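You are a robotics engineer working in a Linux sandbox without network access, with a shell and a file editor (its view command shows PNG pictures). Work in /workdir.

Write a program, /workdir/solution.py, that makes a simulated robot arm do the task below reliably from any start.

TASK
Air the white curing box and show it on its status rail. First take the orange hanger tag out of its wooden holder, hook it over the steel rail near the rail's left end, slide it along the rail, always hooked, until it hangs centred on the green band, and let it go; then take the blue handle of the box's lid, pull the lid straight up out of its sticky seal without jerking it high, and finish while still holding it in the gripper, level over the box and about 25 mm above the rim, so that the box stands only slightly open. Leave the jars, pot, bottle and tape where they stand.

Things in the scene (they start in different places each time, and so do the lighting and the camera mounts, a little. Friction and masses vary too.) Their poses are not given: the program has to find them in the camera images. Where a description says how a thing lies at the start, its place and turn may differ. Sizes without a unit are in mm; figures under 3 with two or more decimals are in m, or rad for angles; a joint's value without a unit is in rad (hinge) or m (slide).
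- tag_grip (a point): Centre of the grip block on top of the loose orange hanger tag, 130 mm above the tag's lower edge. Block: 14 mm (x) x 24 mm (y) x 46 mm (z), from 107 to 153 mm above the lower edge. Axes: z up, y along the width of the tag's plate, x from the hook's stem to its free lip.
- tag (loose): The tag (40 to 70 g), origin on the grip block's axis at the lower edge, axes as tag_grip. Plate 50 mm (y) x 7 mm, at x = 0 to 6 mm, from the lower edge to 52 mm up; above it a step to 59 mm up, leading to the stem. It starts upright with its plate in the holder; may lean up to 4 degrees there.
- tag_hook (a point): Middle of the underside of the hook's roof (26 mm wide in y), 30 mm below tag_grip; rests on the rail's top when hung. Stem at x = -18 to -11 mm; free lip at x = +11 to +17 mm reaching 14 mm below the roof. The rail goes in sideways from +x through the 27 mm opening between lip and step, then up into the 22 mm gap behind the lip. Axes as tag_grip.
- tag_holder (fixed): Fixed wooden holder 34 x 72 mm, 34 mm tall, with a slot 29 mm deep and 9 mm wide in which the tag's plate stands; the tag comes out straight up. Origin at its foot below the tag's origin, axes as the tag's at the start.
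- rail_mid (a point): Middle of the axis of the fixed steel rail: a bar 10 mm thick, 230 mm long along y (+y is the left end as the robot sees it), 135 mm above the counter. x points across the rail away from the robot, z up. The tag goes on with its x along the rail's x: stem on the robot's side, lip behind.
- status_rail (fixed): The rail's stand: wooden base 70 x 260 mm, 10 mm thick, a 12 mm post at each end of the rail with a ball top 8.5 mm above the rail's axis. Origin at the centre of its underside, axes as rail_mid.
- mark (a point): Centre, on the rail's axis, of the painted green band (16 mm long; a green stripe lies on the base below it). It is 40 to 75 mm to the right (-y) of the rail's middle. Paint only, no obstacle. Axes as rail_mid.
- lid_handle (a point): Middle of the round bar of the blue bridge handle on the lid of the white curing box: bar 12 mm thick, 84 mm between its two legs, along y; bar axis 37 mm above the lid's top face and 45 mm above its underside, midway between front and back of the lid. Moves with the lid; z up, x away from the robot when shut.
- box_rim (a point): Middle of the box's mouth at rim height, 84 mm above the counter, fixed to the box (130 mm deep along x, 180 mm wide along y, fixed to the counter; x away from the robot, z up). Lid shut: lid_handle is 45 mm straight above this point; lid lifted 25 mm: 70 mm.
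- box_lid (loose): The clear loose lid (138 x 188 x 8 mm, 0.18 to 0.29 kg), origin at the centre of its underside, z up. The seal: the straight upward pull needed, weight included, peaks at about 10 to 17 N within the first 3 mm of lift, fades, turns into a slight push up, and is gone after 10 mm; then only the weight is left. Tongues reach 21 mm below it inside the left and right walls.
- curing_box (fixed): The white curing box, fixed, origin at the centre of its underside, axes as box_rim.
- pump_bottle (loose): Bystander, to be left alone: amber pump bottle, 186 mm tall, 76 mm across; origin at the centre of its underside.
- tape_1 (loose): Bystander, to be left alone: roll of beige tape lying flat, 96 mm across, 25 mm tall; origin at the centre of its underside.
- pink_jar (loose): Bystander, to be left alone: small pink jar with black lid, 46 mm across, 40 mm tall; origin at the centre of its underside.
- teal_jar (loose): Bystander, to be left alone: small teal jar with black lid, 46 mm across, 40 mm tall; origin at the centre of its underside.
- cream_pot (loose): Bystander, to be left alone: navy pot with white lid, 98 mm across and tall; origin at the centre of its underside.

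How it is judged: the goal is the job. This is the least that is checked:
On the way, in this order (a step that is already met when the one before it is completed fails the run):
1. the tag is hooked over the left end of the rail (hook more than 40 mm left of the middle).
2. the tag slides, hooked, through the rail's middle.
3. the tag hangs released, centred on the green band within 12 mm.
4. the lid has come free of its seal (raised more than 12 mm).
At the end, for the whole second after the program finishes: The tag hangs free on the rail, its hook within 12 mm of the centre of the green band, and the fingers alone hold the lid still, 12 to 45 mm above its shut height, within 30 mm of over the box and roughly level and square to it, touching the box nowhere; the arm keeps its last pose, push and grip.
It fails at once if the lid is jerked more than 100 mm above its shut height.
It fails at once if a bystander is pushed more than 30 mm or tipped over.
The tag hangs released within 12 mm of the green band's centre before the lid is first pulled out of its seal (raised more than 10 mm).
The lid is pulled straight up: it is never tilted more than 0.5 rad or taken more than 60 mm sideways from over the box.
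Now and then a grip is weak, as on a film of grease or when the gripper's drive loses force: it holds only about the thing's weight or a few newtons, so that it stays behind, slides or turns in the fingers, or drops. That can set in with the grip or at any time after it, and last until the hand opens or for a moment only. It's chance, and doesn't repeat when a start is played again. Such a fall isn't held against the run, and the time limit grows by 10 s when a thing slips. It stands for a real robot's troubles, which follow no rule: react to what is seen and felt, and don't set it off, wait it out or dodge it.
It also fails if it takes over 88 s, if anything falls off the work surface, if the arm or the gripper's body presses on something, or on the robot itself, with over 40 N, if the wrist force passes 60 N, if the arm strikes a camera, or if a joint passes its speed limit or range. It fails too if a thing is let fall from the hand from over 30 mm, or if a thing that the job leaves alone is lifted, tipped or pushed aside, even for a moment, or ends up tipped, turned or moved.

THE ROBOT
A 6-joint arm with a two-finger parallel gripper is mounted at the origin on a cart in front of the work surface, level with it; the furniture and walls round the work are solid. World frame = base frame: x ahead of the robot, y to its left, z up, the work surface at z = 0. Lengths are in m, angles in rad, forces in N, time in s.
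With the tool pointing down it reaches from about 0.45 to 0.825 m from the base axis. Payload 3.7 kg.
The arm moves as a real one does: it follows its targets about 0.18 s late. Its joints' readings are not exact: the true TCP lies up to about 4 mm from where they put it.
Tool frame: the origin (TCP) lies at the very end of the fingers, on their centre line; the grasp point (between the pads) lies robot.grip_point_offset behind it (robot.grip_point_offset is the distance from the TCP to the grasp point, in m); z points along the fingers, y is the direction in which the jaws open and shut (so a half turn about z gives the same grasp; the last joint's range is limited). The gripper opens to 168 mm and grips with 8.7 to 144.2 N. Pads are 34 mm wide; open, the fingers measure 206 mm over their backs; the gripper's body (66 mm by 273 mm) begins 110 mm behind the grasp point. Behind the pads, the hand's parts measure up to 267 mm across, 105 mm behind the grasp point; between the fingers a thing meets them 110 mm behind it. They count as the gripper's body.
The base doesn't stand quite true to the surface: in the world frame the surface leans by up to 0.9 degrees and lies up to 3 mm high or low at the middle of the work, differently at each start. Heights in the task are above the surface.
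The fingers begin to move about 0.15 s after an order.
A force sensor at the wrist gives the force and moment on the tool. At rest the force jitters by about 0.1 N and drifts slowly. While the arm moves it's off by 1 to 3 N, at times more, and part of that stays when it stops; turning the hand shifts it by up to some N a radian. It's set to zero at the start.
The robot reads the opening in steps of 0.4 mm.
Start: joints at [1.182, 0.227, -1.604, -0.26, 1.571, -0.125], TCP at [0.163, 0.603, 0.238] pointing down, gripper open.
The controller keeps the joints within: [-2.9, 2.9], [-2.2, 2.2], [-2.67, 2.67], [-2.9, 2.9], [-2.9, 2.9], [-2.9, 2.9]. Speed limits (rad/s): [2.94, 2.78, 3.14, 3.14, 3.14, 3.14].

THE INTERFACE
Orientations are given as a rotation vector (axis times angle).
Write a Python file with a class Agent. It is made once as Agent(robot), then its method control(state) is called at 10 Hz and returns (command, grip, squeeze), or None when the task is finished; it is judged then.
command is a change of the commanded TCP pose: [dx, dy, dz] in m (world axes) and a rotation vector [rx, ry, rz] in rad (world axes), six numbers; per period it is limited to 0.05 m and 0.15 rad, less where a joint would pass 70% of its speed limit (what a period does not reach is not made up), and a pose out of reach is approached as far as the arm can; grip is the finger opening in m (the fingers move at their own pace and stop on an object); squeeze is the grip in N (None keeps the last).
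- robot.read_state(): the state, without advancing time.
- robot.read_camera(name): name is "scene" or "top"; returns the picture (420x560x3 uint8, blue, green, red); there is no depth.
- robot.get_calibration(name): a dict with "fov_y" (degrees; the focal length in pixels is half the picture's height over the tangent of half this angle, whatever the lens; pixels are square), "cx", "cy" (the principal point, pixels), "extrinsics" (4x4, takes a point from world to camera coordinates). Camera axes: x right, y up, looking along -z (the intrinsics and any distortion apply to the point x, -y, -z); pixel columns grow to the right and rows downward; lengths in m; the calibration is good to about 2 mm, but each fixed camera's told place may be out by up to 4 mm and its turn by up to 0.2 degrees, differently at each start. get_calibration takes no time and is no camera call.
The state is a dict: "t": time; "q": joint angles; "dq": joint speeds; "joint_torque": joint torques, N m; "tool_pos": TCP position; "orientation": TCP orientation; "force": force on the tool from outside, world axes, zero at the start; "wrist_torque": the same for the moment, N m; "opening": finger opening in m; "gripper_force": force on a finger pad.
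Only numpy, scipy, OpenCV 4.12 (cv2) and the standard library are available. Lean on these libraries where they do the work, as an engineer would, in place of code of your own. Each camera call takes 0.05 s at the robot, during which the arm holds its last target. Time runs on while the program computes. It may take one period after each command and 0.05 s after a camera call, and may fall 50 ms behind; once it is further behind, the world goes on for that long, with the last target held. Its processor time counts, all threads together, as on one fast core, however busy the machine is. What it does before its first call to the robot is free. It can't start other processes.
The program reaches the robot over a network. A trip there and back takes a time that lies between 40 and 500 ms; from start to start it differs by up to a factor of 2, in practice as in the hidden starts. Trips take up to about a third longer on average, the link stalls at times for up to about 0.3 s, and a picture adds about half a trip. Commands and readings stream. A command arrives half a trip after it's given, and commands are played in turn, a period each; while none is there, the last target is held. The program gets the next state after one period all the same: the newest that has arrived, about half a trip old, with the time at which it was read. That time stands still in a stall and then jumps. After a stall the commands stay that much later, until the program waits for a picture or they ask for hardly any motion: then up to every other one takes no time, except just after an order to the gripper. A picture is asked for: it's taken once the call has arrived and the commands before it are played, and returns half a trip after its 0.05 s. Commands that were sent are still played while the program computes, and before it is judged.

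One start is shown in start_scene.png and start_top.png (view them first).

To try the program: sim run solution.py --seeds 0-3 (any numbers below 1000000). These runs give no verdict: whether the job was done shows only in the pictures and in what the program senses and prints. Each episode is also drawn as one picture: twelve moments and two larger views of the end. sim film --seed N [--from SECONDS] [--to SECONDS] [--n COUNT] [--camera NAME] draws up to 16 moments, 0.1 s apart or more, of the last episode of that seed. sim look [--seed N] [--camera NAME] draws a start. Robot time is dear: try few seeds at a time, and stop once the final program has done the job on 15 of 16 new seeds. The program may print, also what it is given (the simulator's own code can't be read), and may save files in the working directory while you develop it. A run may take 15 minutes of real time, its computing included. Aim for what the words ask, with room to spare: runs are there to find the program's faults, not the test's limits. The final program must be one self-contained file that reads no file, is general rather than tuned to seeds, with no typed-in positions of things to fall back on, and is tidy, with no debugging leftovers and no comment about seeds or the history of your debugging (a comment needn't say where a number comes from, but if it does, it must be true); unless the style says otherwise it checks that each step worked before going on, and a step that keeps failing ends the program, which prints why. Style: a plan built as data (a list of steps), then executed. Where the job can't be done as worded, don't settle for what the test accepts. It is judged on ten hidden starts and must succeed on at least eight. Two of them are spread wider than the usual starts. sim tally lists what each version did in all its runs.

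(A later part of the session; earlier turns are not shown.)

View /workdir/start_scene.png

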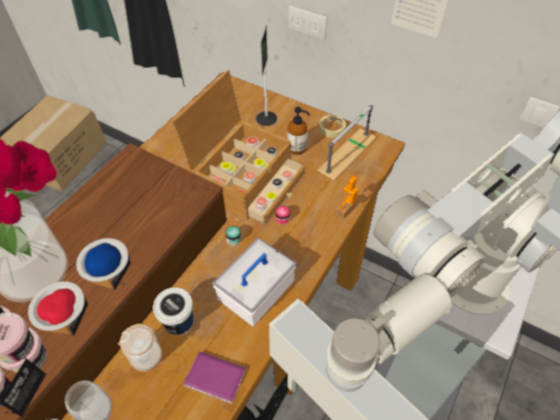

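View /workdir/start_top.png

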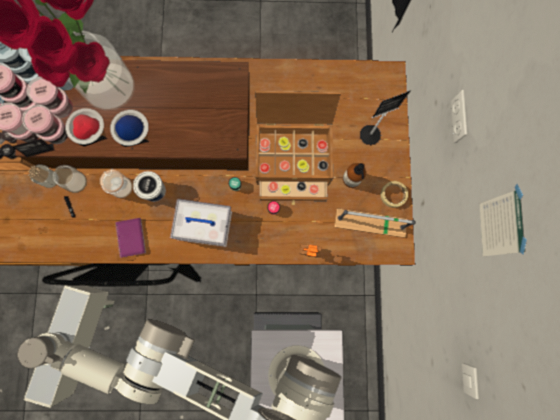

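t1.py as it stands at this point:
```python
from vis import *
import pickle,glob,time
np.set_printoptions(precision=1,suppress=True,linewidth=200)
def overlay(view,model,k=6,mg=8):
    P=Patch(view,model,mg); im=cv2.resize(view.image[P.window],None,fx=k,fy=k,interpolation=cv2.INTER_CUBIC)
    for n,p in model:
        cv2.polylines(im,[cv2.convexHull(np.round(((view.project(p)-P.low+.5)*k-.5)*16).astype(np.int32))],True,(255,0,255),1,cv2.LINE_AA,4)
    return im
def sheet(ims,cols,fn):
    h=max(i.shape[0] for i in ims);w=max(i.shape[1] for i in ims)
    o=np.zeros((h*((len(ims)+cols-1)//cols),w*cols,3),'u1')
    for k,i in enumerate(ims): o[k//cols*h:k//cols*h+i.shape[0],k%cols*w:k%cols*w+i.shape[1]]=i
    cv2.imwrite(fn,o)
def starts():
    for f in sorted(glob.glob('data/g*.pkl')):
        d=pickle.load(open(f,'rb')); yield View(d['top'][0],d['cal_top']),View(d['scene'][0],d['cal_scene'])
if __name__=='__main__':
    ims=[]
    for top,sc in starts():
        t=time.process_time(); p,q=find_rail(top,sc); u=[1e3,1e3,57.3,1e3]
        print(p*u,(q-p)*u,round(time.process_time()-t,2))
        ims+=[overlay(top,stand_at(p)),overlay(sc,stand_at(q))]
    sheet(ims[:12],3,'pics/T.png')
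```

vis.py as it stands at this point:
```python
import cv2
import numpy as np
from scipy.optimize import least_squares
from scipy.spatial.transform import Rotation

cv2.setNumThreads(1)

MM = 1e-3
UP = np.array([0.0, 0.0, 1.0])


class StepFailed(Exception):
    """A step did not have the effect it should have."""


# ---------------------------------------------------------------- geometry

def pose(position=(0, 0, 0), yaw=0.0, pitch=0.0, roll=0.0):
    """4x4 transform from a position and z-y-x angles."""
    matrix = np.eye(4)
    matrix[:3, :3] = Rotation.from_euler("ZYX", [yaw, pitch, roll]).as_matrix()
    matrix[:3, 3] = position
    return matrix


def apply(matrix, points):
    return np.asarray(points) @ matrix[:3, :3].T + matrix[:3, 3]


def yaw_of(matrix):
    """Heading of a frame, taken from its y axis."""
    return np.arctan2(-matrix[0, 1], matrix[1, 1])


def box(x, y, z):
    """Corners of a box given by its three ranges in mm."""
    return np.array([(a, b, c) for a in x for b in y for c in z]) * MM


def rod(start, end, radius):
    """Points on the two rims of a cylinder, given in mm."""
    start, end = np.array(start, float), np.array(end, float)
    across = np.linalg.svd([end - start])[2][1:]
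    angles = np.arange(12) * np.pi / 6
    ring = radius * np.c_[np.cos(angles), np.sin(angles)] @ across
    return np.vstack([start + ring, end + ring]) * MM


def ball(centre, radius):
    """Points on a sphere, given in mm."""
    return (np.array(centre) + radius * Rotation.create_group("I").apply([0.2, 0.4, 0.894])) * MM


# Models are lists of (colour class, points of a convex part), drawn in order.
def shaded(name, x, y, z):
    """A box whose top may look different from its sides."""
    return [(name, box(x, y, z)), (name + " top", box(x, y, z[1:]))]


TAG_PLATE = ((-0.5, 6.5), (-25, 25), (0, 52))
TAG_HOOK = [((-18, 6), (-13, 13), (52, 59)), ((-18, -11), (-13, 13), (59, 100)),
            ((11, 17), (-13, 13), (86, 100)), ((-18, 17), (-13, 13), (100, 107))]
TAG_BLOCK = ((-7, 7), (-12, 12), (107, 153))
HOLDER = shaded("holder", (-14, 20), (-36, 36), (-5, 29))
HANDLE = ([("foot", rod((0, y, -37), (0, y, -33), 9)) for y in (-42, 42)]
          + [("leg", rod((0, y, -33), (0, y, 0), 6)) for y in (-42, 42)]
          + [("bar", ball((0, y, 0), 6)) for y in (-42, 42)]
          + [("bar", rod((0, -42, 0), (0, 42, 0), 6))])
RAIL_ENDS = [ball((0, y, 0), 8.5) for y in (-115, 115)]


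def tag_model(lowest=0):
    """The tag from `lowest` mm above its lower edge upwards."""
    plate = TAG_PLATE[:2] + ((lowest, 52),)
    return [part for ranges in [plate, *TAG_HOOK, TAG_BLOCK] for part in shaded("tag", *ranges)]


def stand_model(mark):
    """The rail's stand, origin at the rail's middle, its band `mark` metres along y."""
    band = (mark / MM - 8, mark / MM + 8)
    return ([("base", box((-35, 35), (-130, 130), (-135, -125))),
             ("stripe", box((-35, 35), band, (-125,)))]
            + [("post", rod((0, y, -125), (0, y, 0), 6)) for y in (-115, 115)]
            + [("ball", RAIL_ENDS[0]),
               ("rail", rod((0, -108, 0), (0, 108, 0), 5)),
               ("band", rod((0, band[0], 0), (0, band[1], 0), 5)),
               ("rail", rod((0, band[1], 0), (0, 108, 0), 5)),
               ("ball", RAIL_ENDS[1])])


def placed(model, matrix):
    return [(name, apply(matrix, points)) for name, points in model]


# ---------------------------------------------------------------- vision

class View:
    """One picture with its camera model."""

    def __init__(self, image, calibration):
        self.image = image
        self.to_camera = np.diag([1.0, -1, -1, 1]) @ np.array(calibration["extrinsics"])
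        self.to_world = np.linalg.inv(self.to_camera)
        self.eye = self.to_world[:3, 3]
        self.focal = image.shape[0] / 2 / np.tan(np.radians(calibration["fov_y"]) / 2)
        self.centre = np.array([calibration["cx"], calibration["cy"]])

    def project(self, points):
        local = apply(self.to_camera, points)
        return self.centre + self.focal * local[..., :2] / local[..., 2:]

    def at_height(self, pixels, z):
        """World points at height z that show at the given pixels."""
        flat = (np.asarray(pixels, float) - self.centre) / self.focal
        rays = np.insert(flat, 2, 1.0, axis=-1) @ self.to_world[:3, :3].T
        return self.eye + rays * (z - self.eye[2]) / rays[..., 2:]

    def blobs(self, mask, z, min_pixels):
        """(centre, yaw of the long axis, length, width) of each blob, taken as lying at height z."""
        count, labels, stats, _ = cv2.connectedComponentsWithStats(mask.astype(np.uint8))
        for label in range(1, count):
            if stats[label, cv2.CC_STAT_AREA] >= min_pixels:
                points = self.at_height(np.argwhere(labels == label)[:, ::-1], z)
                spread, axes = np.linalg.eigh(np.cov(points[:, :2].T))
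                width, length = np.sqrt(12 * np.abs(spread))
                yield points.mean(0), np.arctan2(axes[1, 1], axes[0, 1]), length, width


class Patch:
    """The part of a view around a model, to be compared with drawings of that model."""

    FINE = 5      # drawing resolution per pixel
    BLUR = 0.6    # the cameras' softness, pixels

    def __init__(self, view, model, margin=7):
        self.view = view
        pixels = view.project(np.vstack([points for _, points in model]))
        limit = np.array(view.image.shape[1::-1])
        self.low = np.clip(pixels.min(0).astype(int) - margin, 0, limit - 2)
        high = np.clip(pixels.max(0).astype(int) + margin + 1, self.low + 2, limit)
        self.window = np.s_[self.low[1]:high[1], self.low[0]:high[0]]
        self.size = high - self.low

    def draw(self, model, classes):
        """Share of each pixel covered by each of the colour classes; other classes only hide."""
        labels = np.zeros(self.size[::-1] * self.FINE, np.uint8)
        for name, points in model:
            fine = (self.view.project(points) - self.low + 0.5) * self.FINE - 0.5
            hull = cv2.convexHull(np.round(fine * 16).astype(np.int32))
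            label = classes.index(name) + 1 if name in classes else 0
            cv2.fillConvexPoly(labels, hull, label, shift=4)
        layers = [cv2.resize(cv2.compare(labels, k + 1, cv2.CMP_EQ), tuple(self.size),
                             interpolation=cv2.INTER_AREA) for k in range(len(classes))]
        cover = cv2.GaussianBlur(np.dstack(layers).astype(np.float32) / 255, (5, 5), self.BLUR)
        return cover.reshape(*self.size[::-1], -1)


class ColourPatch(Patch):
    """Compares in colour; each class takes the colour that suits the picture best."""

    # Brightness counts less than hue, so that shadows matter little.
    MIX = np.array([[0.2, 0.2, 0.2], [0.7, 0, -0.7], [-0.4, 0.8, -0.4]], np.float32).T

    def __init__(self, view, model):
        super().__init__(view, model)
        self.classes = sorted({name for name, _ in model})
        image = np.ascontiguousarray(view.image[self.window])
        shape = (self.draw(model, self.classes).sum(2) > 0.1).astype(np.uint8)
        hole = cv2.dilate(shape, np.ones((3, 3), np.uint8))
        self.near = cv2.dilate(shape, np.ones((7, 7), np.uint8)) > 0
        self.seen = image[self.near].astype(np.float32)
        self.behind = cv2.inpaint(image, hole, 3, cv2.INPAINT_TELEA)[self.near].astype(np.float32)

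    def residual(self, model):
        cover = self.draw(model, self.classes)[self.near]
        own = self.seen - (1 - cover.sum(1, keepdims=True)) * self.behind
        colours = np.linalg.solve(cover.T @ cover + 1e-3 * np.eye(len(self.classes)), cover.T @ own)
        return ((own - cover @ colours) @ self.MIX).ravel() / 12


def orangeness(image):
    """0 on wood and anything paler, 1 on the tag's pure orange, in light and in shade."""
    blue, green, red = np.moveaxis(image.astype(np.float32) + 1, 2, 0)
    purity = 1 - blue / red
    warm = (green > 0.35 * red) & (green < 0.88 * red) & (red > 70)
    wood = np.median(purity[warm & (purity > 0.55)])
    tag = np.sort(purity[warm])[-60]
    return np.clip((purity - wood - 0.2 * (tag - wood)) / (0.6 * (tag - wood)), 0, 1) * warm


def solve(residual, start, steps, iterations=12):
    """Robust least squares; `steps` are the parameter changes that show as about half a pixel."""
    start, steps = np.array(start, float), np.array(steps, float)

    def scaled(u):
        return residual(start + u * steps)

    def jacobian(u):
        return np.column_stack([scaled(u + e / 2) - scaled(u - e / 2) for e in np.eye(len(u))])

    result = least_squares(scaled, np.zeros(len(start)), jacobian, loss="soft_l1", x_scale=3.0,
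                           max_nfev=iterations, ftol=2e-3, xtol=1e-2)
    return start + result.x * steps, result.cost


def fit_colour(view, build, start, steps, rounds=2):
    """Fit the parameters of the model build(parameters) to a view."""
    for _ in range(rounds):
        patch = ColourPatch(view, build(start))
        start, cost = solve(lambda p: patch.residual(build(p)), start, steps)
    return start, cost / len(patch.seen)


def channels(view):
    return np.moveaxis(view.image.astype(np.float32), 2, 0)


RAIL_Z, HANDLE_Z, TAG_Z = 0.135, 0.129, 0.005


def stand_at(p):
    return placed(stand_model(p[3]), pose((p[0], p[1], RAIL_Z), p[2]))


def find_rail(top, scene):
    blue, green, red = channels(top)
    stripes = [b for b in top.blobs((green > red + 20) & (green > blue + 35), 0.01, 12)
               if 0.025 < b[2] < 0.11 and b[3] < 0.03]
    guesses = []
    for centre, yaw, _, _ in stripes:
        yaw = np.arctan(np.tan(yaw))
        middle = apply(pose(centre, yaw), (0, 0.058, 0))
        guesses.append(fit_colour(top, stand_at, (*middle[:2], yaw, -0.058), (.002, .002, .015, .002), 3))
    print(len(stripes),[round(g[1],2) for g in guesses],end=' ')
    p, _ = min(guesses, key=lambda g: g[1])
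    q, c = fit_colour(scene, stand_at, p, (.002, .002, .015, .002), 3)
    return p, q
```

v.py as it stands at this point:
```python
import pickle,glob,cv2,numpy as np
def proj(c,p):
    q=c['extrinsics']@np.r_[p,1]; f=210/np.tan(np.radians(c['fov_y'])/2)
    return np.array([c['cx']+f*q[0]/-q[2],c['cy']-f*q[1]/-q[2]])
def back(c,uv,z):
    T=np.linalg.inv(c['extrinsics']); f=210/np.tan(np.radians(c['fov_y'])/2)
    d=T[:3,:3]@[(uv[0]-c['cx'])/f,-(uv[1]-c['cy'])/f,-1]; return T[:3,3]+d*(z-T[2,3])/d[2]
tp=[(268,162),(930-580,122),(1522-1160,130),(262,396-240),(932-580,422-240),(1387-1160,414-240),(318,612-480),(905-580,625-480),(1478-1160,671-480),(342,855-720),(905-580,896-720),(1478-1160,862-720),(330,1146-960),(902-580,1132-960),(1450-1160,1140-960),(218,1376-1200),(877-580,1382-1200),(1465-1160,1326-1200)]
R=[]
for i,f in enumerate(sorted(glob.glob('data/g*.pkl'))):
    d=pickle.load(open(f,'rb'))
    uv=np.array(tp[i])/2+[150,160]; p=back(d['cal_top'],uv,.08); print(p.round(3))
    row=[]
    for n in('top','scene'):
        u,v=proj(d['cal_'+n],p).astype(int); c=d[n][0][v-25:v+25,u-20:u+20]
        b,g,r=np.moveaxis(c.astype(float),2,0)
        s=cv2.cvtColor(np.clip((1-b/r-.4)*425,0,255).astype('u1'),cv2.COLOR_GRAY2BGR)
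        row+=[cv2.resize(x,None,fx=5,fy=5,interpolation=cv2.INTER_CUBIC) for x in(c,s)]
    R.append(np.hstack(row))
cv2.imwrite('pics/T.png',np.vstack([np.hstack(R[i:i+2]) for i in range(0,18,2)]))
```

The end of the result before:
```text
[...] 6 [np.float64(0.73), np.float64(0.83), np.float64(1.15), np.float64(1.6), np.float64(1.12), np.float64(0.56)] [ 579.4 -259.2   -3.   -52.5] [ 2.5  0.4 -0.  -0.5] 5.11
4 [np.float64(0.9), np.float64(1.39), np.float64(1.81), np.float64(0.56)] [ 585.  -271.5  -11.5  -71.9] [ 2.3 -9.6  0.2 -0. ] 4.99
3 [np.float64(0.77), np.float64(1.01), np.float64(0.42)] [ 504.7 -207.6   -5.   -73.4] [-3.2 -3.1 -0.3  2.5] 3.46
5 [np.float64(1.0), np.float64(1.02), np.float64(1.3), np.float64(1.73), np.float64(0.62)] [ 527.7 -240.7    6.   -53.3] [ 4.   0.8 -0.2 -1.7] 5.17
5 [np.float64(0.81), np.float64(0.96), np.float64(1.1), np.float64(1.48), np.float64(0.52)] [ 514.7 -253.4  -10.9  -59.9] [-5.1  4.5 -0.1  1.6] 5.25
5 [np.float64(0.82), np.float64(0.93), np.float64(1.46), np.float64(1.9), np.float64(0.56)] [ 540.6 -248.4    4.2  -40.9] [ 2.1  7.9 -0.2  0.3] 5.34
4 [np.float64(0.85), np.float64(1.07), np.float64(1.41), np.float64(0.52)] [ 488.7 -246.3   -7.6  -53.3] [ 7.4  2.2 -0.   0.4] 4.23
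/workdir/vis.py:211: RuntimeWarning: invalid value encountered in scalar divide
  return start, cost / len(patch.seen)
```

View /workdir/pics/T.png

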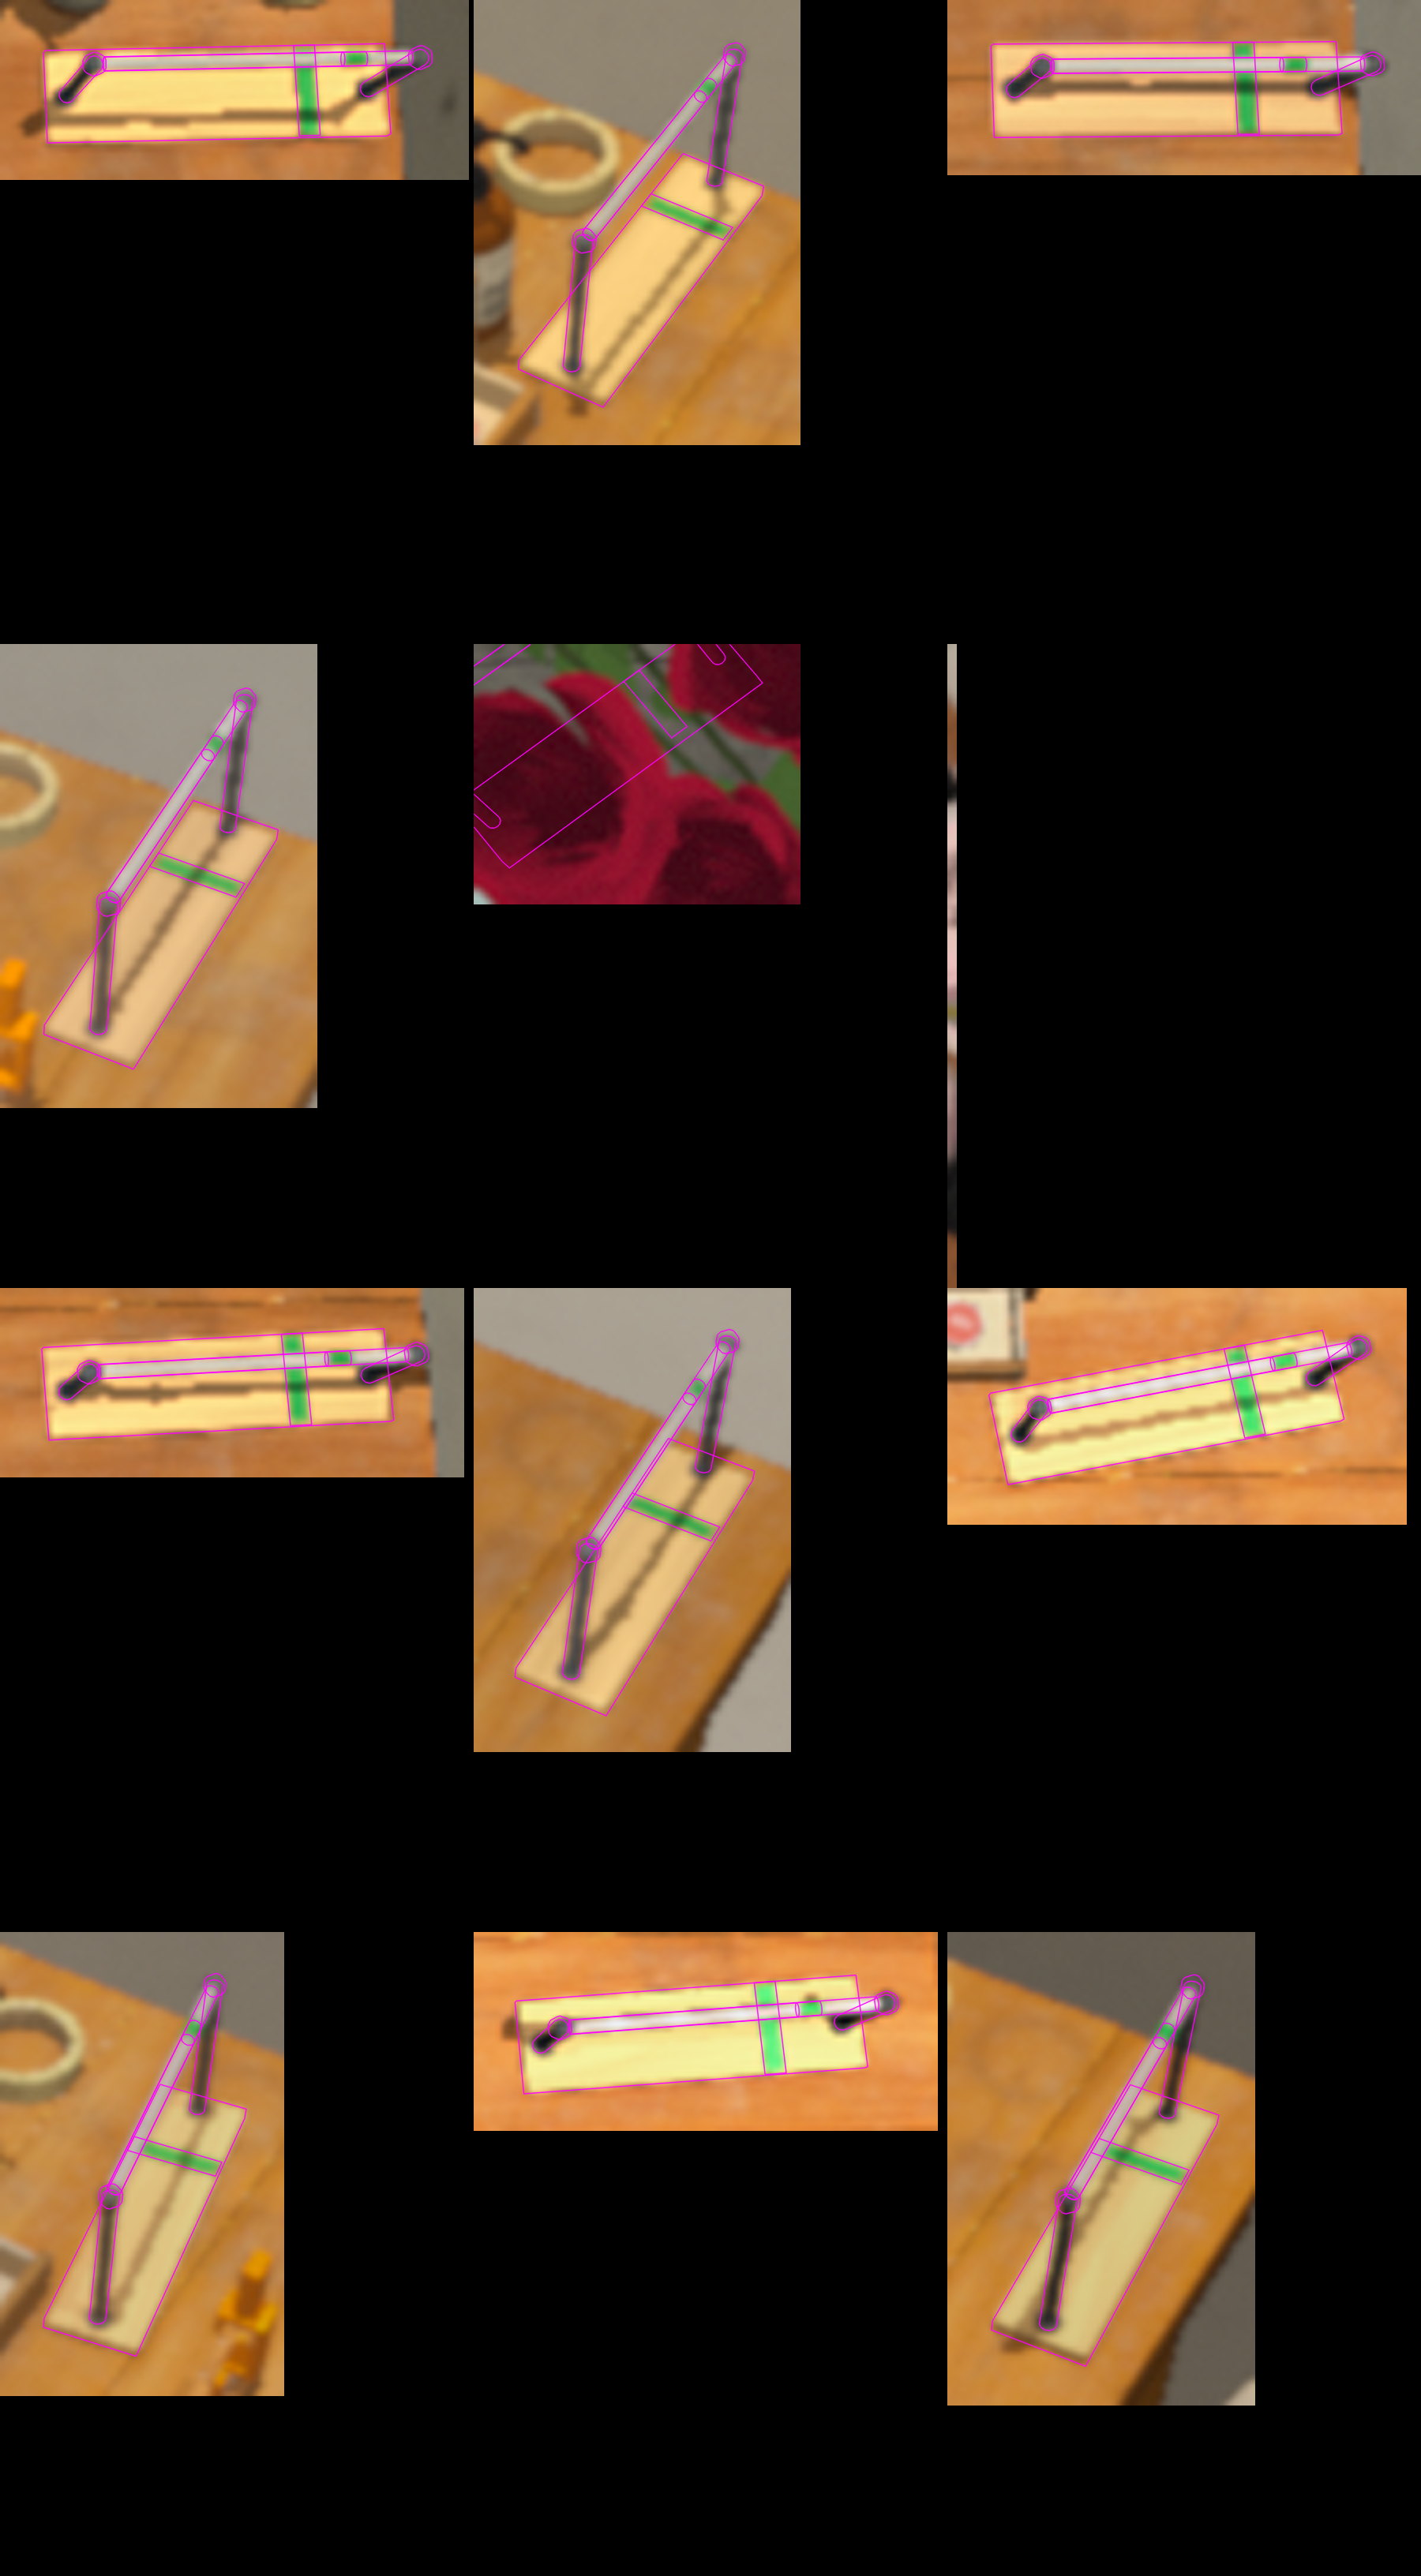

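```bash
cd /workdir; python3 - <<'E'
s=open('vis.py').read()
s=s[:s.index('def fit_colour')]
s=s.replace('''    return ([("base", box((-35, 35), (-130, 130), (-135, -125))),
             ("stripe", box((-35, 35), band, (-125,)))]''','''    return (shaded("base", (-35, 35), (-130, 130), (-135, -125))
            + [("stripe", box((-35, 35), band, (-125,)))]''')
s=s.replace('''    def residual(self, model):
        cover = self.draw(model, self.classes)[self.near]''','''    def quality(self, model):
        """Share of the difference from the bare background that the model explains."""
        bare = (self.seen - self.behind) @ self.MIX / 12
        return 1 - np.sum(self.residual(model) ** 2) / (np.sum(bare ** 2) + 1e-6)

    def residual(self, model):
        cover = self.draw(model, self.classes)[self.near]''')
s=s.replace('''def solve(''','''class MaskPatch(Patch):
    """Compares the outline of some classes with a soft mask of the picture."""

    def __init__(self, view, model, mask, classes, margin=7):
        super().__init__(view, model, margin)
        self.classes = classes
        self.seen = cv2.GaussianBlur(mask[self.window], (5, 5), 0.5)

    def quality(self, model):
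        """Overlap of outline and mask, 0 to 1."""
        drawn = self.draw(model, self.classes).sum(2)
        return 2 * np.sum(drawn * self.seen) / (np.sum(drawn ** 2 + self.seen ** 2) + 1e-6)

    def residual(self, model):
        return (self.draw(model, self.classes).sum(2) - self.seen).ravel() / 0.3


def solve(''')
s=s.replace("return start + result.x * steps, result.cost","return start + result.x * steps")
s+='''def fit_colour(view, build, start, steps, rounds=2):
    """Fit the model build(parameters) to a view; returns the parameters and the fit's quality."""
    for _ in range(rounds):
        patch = ColourPatch(view, build(start))
        start = solve(lambda p: patch.residual(build(p)), start, steps)
    return start, patch.quality(build(start))


def channels(view):
    return np.moveaxis(view.image.astype(np.float32), 2, 0)


def in_reach(point):
    return point[0] > 0.25 and np.hypot(point[0], point[1]) < 0.85


RAIL_Z, HANDLE_Z, TAG_Z = 0.135, 0.129, 0.005


def stand_at(p):
    return placed(stand_model(p[3]), pose((p[0], p[1], RAIL_Z), p[2]))


def find_rail(top, scene):
    blue, green, red = channels(top)
    steps = (0.002, 0.002, 0.015, 0.002)
    guesses = []
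    for centre, yaw, length, width in top.blobs((green > red + 20) & (green > blue + 35), 0.01, 12):
        if in_reach(centre) and 0.02 < length < 0.11 and width < 0.03:
            for turn in (-0.15, 0, 0.15):
                heading = np.arctan(np.tan(yaw)) + turn
                for shift in (-0.015, 0, 0.015):
                    guesses.append((*apply(pose(centre, heading), (shift, 0.058, 0))[:2], heading, -0.058))
    start = max(guesses, key=lambda p: ColourPatch(top, stand_at(p)).quality(stand_at(p)))
    p, a = fit_colour(top, stand_at, start, steps, 3)
    q, b = fit_colour(scene, stand_at, p, steps, 2)
    return p, q, a, b


def handle_at(p):
    return placed(HANDLE, pose((p[0], p[1], HANDLE_Z), p[2]))


def blueness(view):
    blue, green, red = channels(view)
    return np.clip((blue - red - 20) / 70, 0, 1) * (blue > green + 10)


def find_handle(top, scene):
    steps = (0.002, 0.002, 0.03)
    fits = [fit_colour(top, handle_at, (*centre[:2], np.arctan(np.tan(yaw + np.pi / 2))), steps)
            for centre, yaw, length, width in top.blobs(blueness(top) > 0.5, HANDLE_Z - 0.01, 30)
            if in_reach(centre) and 0.07 < length < 0.16 and width < 0.045]
    p, a = max(fits, key=lambda fit: fit[1])
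    q, b = fit_colour(scene, handle_at, p, steps, 3)
    return p, q, a, b


TAG_CLASSES = ["tag"]
TAG_OUTLINE = [("tag", box(*r)) for r in [TAG_PLATE, *TAG_HOOK, TAG_BLOCK]]
TAG_OUT_OF_SLOT = [("tag", box(*r)) for r in [TAG_PLATE[:2] + ((29, 52),), *TAG_HOOK, TAG_BLOCK]]


def tag_in_holder(p, model):
    return placed(model, pose((p[0], p[1], TAG_Z), p[2], p[3]))


def find_tag(top, scene):
    mask = orangeness(scene.image)
    joined = cv2.morphologyEx((mask > 0.5).astype(np.uint8), cv2.MORPH_CLOSE, np.ones((5, 5), np.uint8))
    best = []
    for centre, _, length, width in scene.blobs(joined, 0.092, 90):
        if in_reach(centre) and length < 0.25:
            build = lambda p: tag_in_holder(p, TAG_OUT_OF_SLOT)
            patch = MaskPatch(scene, build((*centre[:2], 0, 0)), mask, TAG_CLASSES)
            for yaw in np.radians([-45, -15, 15, 45]):
                p = solve(lambda p: np.r_[patch.residual(build(p)), p[3] / 0.02], (*centre[:2], yaw, 0), (0.002, 0.002, 0.1, 0.025))
                best.append((patch.quality(build(p)), p))
    print([round(float(b[0]),2) for b in best], end=' ')
    b, q = max(best, key=lambda fit: fit[0])
    return q, b


def tag_top(p):
    return placed(HOLDER, pose((p[0], p[1], TAG_Z), p[2])) + tag_in_holder(p, tag_model(29))
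'''
open('vis.py','w').write(s)
E
cat > t2.py <<'E'
from t1 import *
ims=[];ih=[]
for top,sc in starts():
    t=time.process_time(); p,q,a,b=find_rail(top,sc); u=np.array([1e3,1e3,57.3,1e3])
    print('rail',p*u,(q-p)*u,'%.2f %.2f %.2f'%(a,b,time.process_time()-t))
    dr=q-p
    t=time.process_time(); p,q,a,b=find_handle(top,sc)
    print('  hand',p*u[:3],(q-p)*u[:3],'%.2f %.2f %.2f'%(a,b,time.process_time()-t))
    ih+=[overlay(top,handle_at(p)),overlay(sc,handle_at(q))]
    t=time.process_time(); q,b=find_tag(top,sc); u[3]=57.3
    p,a=fit_colour(top,tag_top,q-np.r_[dr[:2],0,0],(.002,.002,.08,.025))
    print('  tag',p*u,(q-p)*u,'%.2f %.2f %.2f'%(a,b,time.process_time()-t))
    ims+=[overlay(top,tag_top(p),7,4),overlay(sc,tag_in_holder(q,TAG_OUT_OF_SLOT),7,4)]
sheet(ims,8,'pics/T.png');sheet(ih[:12],4,'pics/S.png')
E
OMP_NUM_THREADS=1 python3 t2.py
```

View /workdir/pics/T.png

View /workdir/pics/S.png

```text
rail [ 615.2 -282.     0.2  -68.9] [ 4.7  1.6  0.  -0.6] 0.83 0.86 1.49
  hand [461.8 271.3 -15.3] [ 5.  -0.1  0.4] 0.92 0.93 0.24
[0.63, 0.37, 0.37, 0.38, 0.96, 0.96, 0.96, 0.96, 0.59, 0.62, 0.62, 0.58]   tag [457.1  61.1  -3.8  -2.7] [ 5.3 -0.4  9.8  0.2] 0.75 0.96 1.14
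rail [ 528.5 -281.9    0.8  -60.3] [-9.9  2.9 -0.3  1.5] 0.84 0.90 1.76
  hand [575.7 335.7  -2.9] [-8.3 -0.7  0.3] 0.93 0.96 0.21
[0.95, 0.95, 0.95, 0.95]   tag [554.1 -61.1   9.   -2.2] [-7.   1.8  7.8 -1.5] 0.83 0.95 0.35
rail [ 447.1 -258.4    8.6  -47.2] [2.6 5.  0.5 0.3] 0.96 0.91 2.07
  hand [521.3 341.9  -9.4] [3.3 5.8 0.1] 0.93 0.94 0.26
[0.68, 0.37, 0.36, 0.36, 0.94, 0.94, 0.94, 0.86]   tag [515.8 -90.8 -18.4  -2.6] [ 8.7  4.2 13.2 -2.8] 0.80 0.94 0.56
rail [ 474.3 -262.5    1.5  -60.6] [-5.2 12.5  0.1  2.4] 0.87 0.89 1.95
  hand [580.2 327.4 -14.4] [-5.3  6.3  0.6] 0.93 0.93 0.22
[0.54, 0.48, 0.47, 0.47, 0.98, 0.98, 0.98, 0.98]   tag [482.   85.4  11.4  -4.2] [-6.9  5.7 -5.   2. ] 0.66 0.98 0.53
rail [ 580.9 -216.8    9.1  -60.5] [ 8.3 -5.4  0.1 -0.4] 0.93 0.94 1.48
  hand [516.6 333.  -14.6] [ 4.4 -2.   0.4] 0.94 0.96 0.23
[0.94, 0.94, 0.94, 0.94]   tag [450.5 -82.3   3.4  -1.4] [10.6 -4.9  8.8 -1.8] 0.72 0.94 0.38
rail [ 453.3 -230.7    3.3  -60.5] [6.7 0.4 0.3 1.2] 0.96 0.94 1.53
  hand [501.1 348.9  -7.5] [ 5.2 -0.8  0.4] 0.94 0.94 0.22
[0.62, 0.5, 0.5, 0.51, 0.61, 0.61, 0.59, 0.59, 0.81, 0.96, 0.96, 0.96]   tag [452.4 142.   32.9  -3.2] [ 4.9 -0.2 -5.6  0.1] 0.51 0.96 0.85
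rail [ 557.3 -220.7    7.8  -50.4] [ 4.3 -1.6 -0.3  1.2] 0.94 0.75 1.33
  hand [490.3 377.7   1.4] [ 4.5 -1.1  0.1] 0.95 0.96 0.18
[0.72, 0.89, 0.89, 0.89]   tag [517.6 -28.   15.7  -1.5] [ 6.  -1.5  3.8 -0.8] 0.73 0.89 0.36
rail [ 511.6 -258.1   -9.2  -57.2] [-7.7  3.3 -0.3  2. ] 0.87 0.62 2.01
  hand [473.5 225.1 -11.7] [-4.4  1.  -0.4] 0.95 0.95 0.24
[0.9, 0.9, 0.88, 0.87]   tag [490.8 -51.  -28.1  -2.7] [ 1.2  3.8 15.7 -3.2] 0.77 0.90 0.78
rail [ 535.2 -282.6    5.7  -60. ] [ 8.5 -2.7  0.1 -0.5] 0.94 0.95 1.62
  hand [485.6 343.  -15.6] [6.4 0.  0.2] 0.95 0.96 0.19
[0.94, 0.94, 0.94, 0.87]   tag [424.2 -20.6 -17.   -2.6] [11.2 -3.6  8.8 -1.7] 0.80 0.94 0.40
rail [ 491.5 -290.9   -0.7  -60.5] [ -6.4  17.1   0.2 -14. ] 0.80 0.89 1.87
  hand [507.8 176.7   9.5] [-7.5  3.6  0.5] 0.94 0.94 0.21
[0.64, 0.46, 0.45, 0.47, 0.97, 0.97, 0.96, 0.97, 0.63, 0.64, 0.63, 0.63, 0.54, 0.46, 0.46, 0.45]   tag [534.2 -50.3 -11.8  -4.7] [-12.    8.3  26.1   1.6] 0.44 0.97 1.00
rail [ 509.5 -378.7   89.9  -37.2] [-2.9  0.8  0.6 -7. ] 0.84 0.71 2.85
  hand [482.3 380.7 -15.6] [ 1.  -2.4 -0. ] 0.95 0.97 0.33
[0.95, 0.95, 0.95, 0.95]   tag [445.  -46.7   7.8  -3.5] [-0.9 -3.   5.5  0.3] 0.59 0.95 0.48
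rail [677.7 267.1  -1.2 -59.7] [ 5.3 -3.6  0.8 -2.5] 0.74 0.38 2.15
  hand [559.4 282.8 -16.2] [1.9 4.7 0.7] 0.93 0.94 0.27
[0.65, 0.46, 0.46, 0.47, 0.94, 0.94, 0.94, 0.85, 0.63, 0.63, 0.63, 0.63]   tag [520.4 -12.9  -5.4  -2.8] [ 4.2  0.8  2.9 -1.1] 0.84 0.94 0.85
rail [ 584.9 -271.4  -11.5  -71.9] [ 2.4 -8.8  0.2 -0.9] 0.92 0.92 1.92
  hand [579.1 362.6 -10.8] [-0.3 -2.8  0.5] 0.93 0.94 0.33
[0.66, 0.45, 0.46, 0.46, 0.78, 0.94, 0.94, 0.94, 0.63, 0.63, 0.59, 0.64, 0.63, 0.69, 0.69, 0.59, 0.61, 0.64, 0.61, 0.59, 0.56, 0.49, 0.47, 0.5]   tag [433.4 -50.3  20.   -2.7] [ 1.7 -8.5 -3.8 -0.1] 0.74 0.94 1.58
rail [ 504.3 -207.5   -4.9  -73.4] [-2.9 -2.4 -0.3  1.7] 0.93 0.88 1.68
  hand [540.  270.8  -8.2] [-3.5 -1.1  0.1] 0.95 0.95 0.23
[0.69, 0.41, 0.4, 0.4, 0.93, 0.93, 0.93, 0.88]   tag [440.6 -12.6 -19.3  -2.9] [ 0.6 -1.6 10.1 -2.4] 0.78 0.93 0.58
rail [ 527.5 -240.5    6.   -53.6] [ 4.   0.4 -0.2 -1.3] 0.87 0.94 1.36
  hand [508.3 358.9  12.9] [ 3.8  0.8 -0.5] 0.94 0.96 0.23
[0.83, 0.98, 0.98, 0.98]   tag [452.7  32.7  23.6  -3.7] [ 5.7  0.7 -1.6  0.6] 0.58 0.98 0.32
rail [ 514.4 -253.   -10.8  -60.2] [-4.8  4.1 -0.2  1.7] 0.93 0.93 2.12
  hand [513.7 355.8  -5.1] [-1.  -2.  -0.8] 0.95 0.95 0.28
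[0.76, 0.48, 0.47, 0.48, 0.65, 0.64, 0.62, 0.64, 0.93, 0.93, 0.93, 0.83]   tag [456.6 159.2  -3.3  -6. ] [-4.4  3.3 -0.4  0.9] 0.51 0.93 0.96
rail [ 540.4 -247.9    4.2  -41.5] [ 2.1  7.8 -0.2  0.5] 0.92 0.94 2.10
  hand [529.4 318.5 -12.7] [2.8 8.6 0.3] 0.94 0.94 0.32
[0.78, 0.47, 0.46, 0.48, 0.93, 0.93, 0.93, 0.84, 0.63, 0.62, 0.59, 0.61]   tag [428.9  21.7 -27.1  -1.9] [ 9.1  6.   9.4 -2.9] 0.79 0.93 1.02
rail [ 488.4 -245.8   -7.5  -53.8] [ 7.3  2.4 -0.2  0.6] 0.88 0.91 1.61
  hand [575.2 320.2  -0.6] [ 6.6  0.  -0. ] 0.96 0.94 0.20
[0.65, 0.49, 0.49, 0.5, 0.96, 0.96, 0.96, 0.93, 0.64, 0.64, 0.65, 0.65]   tag [516.3  12.8  -1.4  -2.4] [11.3  0.1  6.  -1.4] 0.79 0.96 0.92
```

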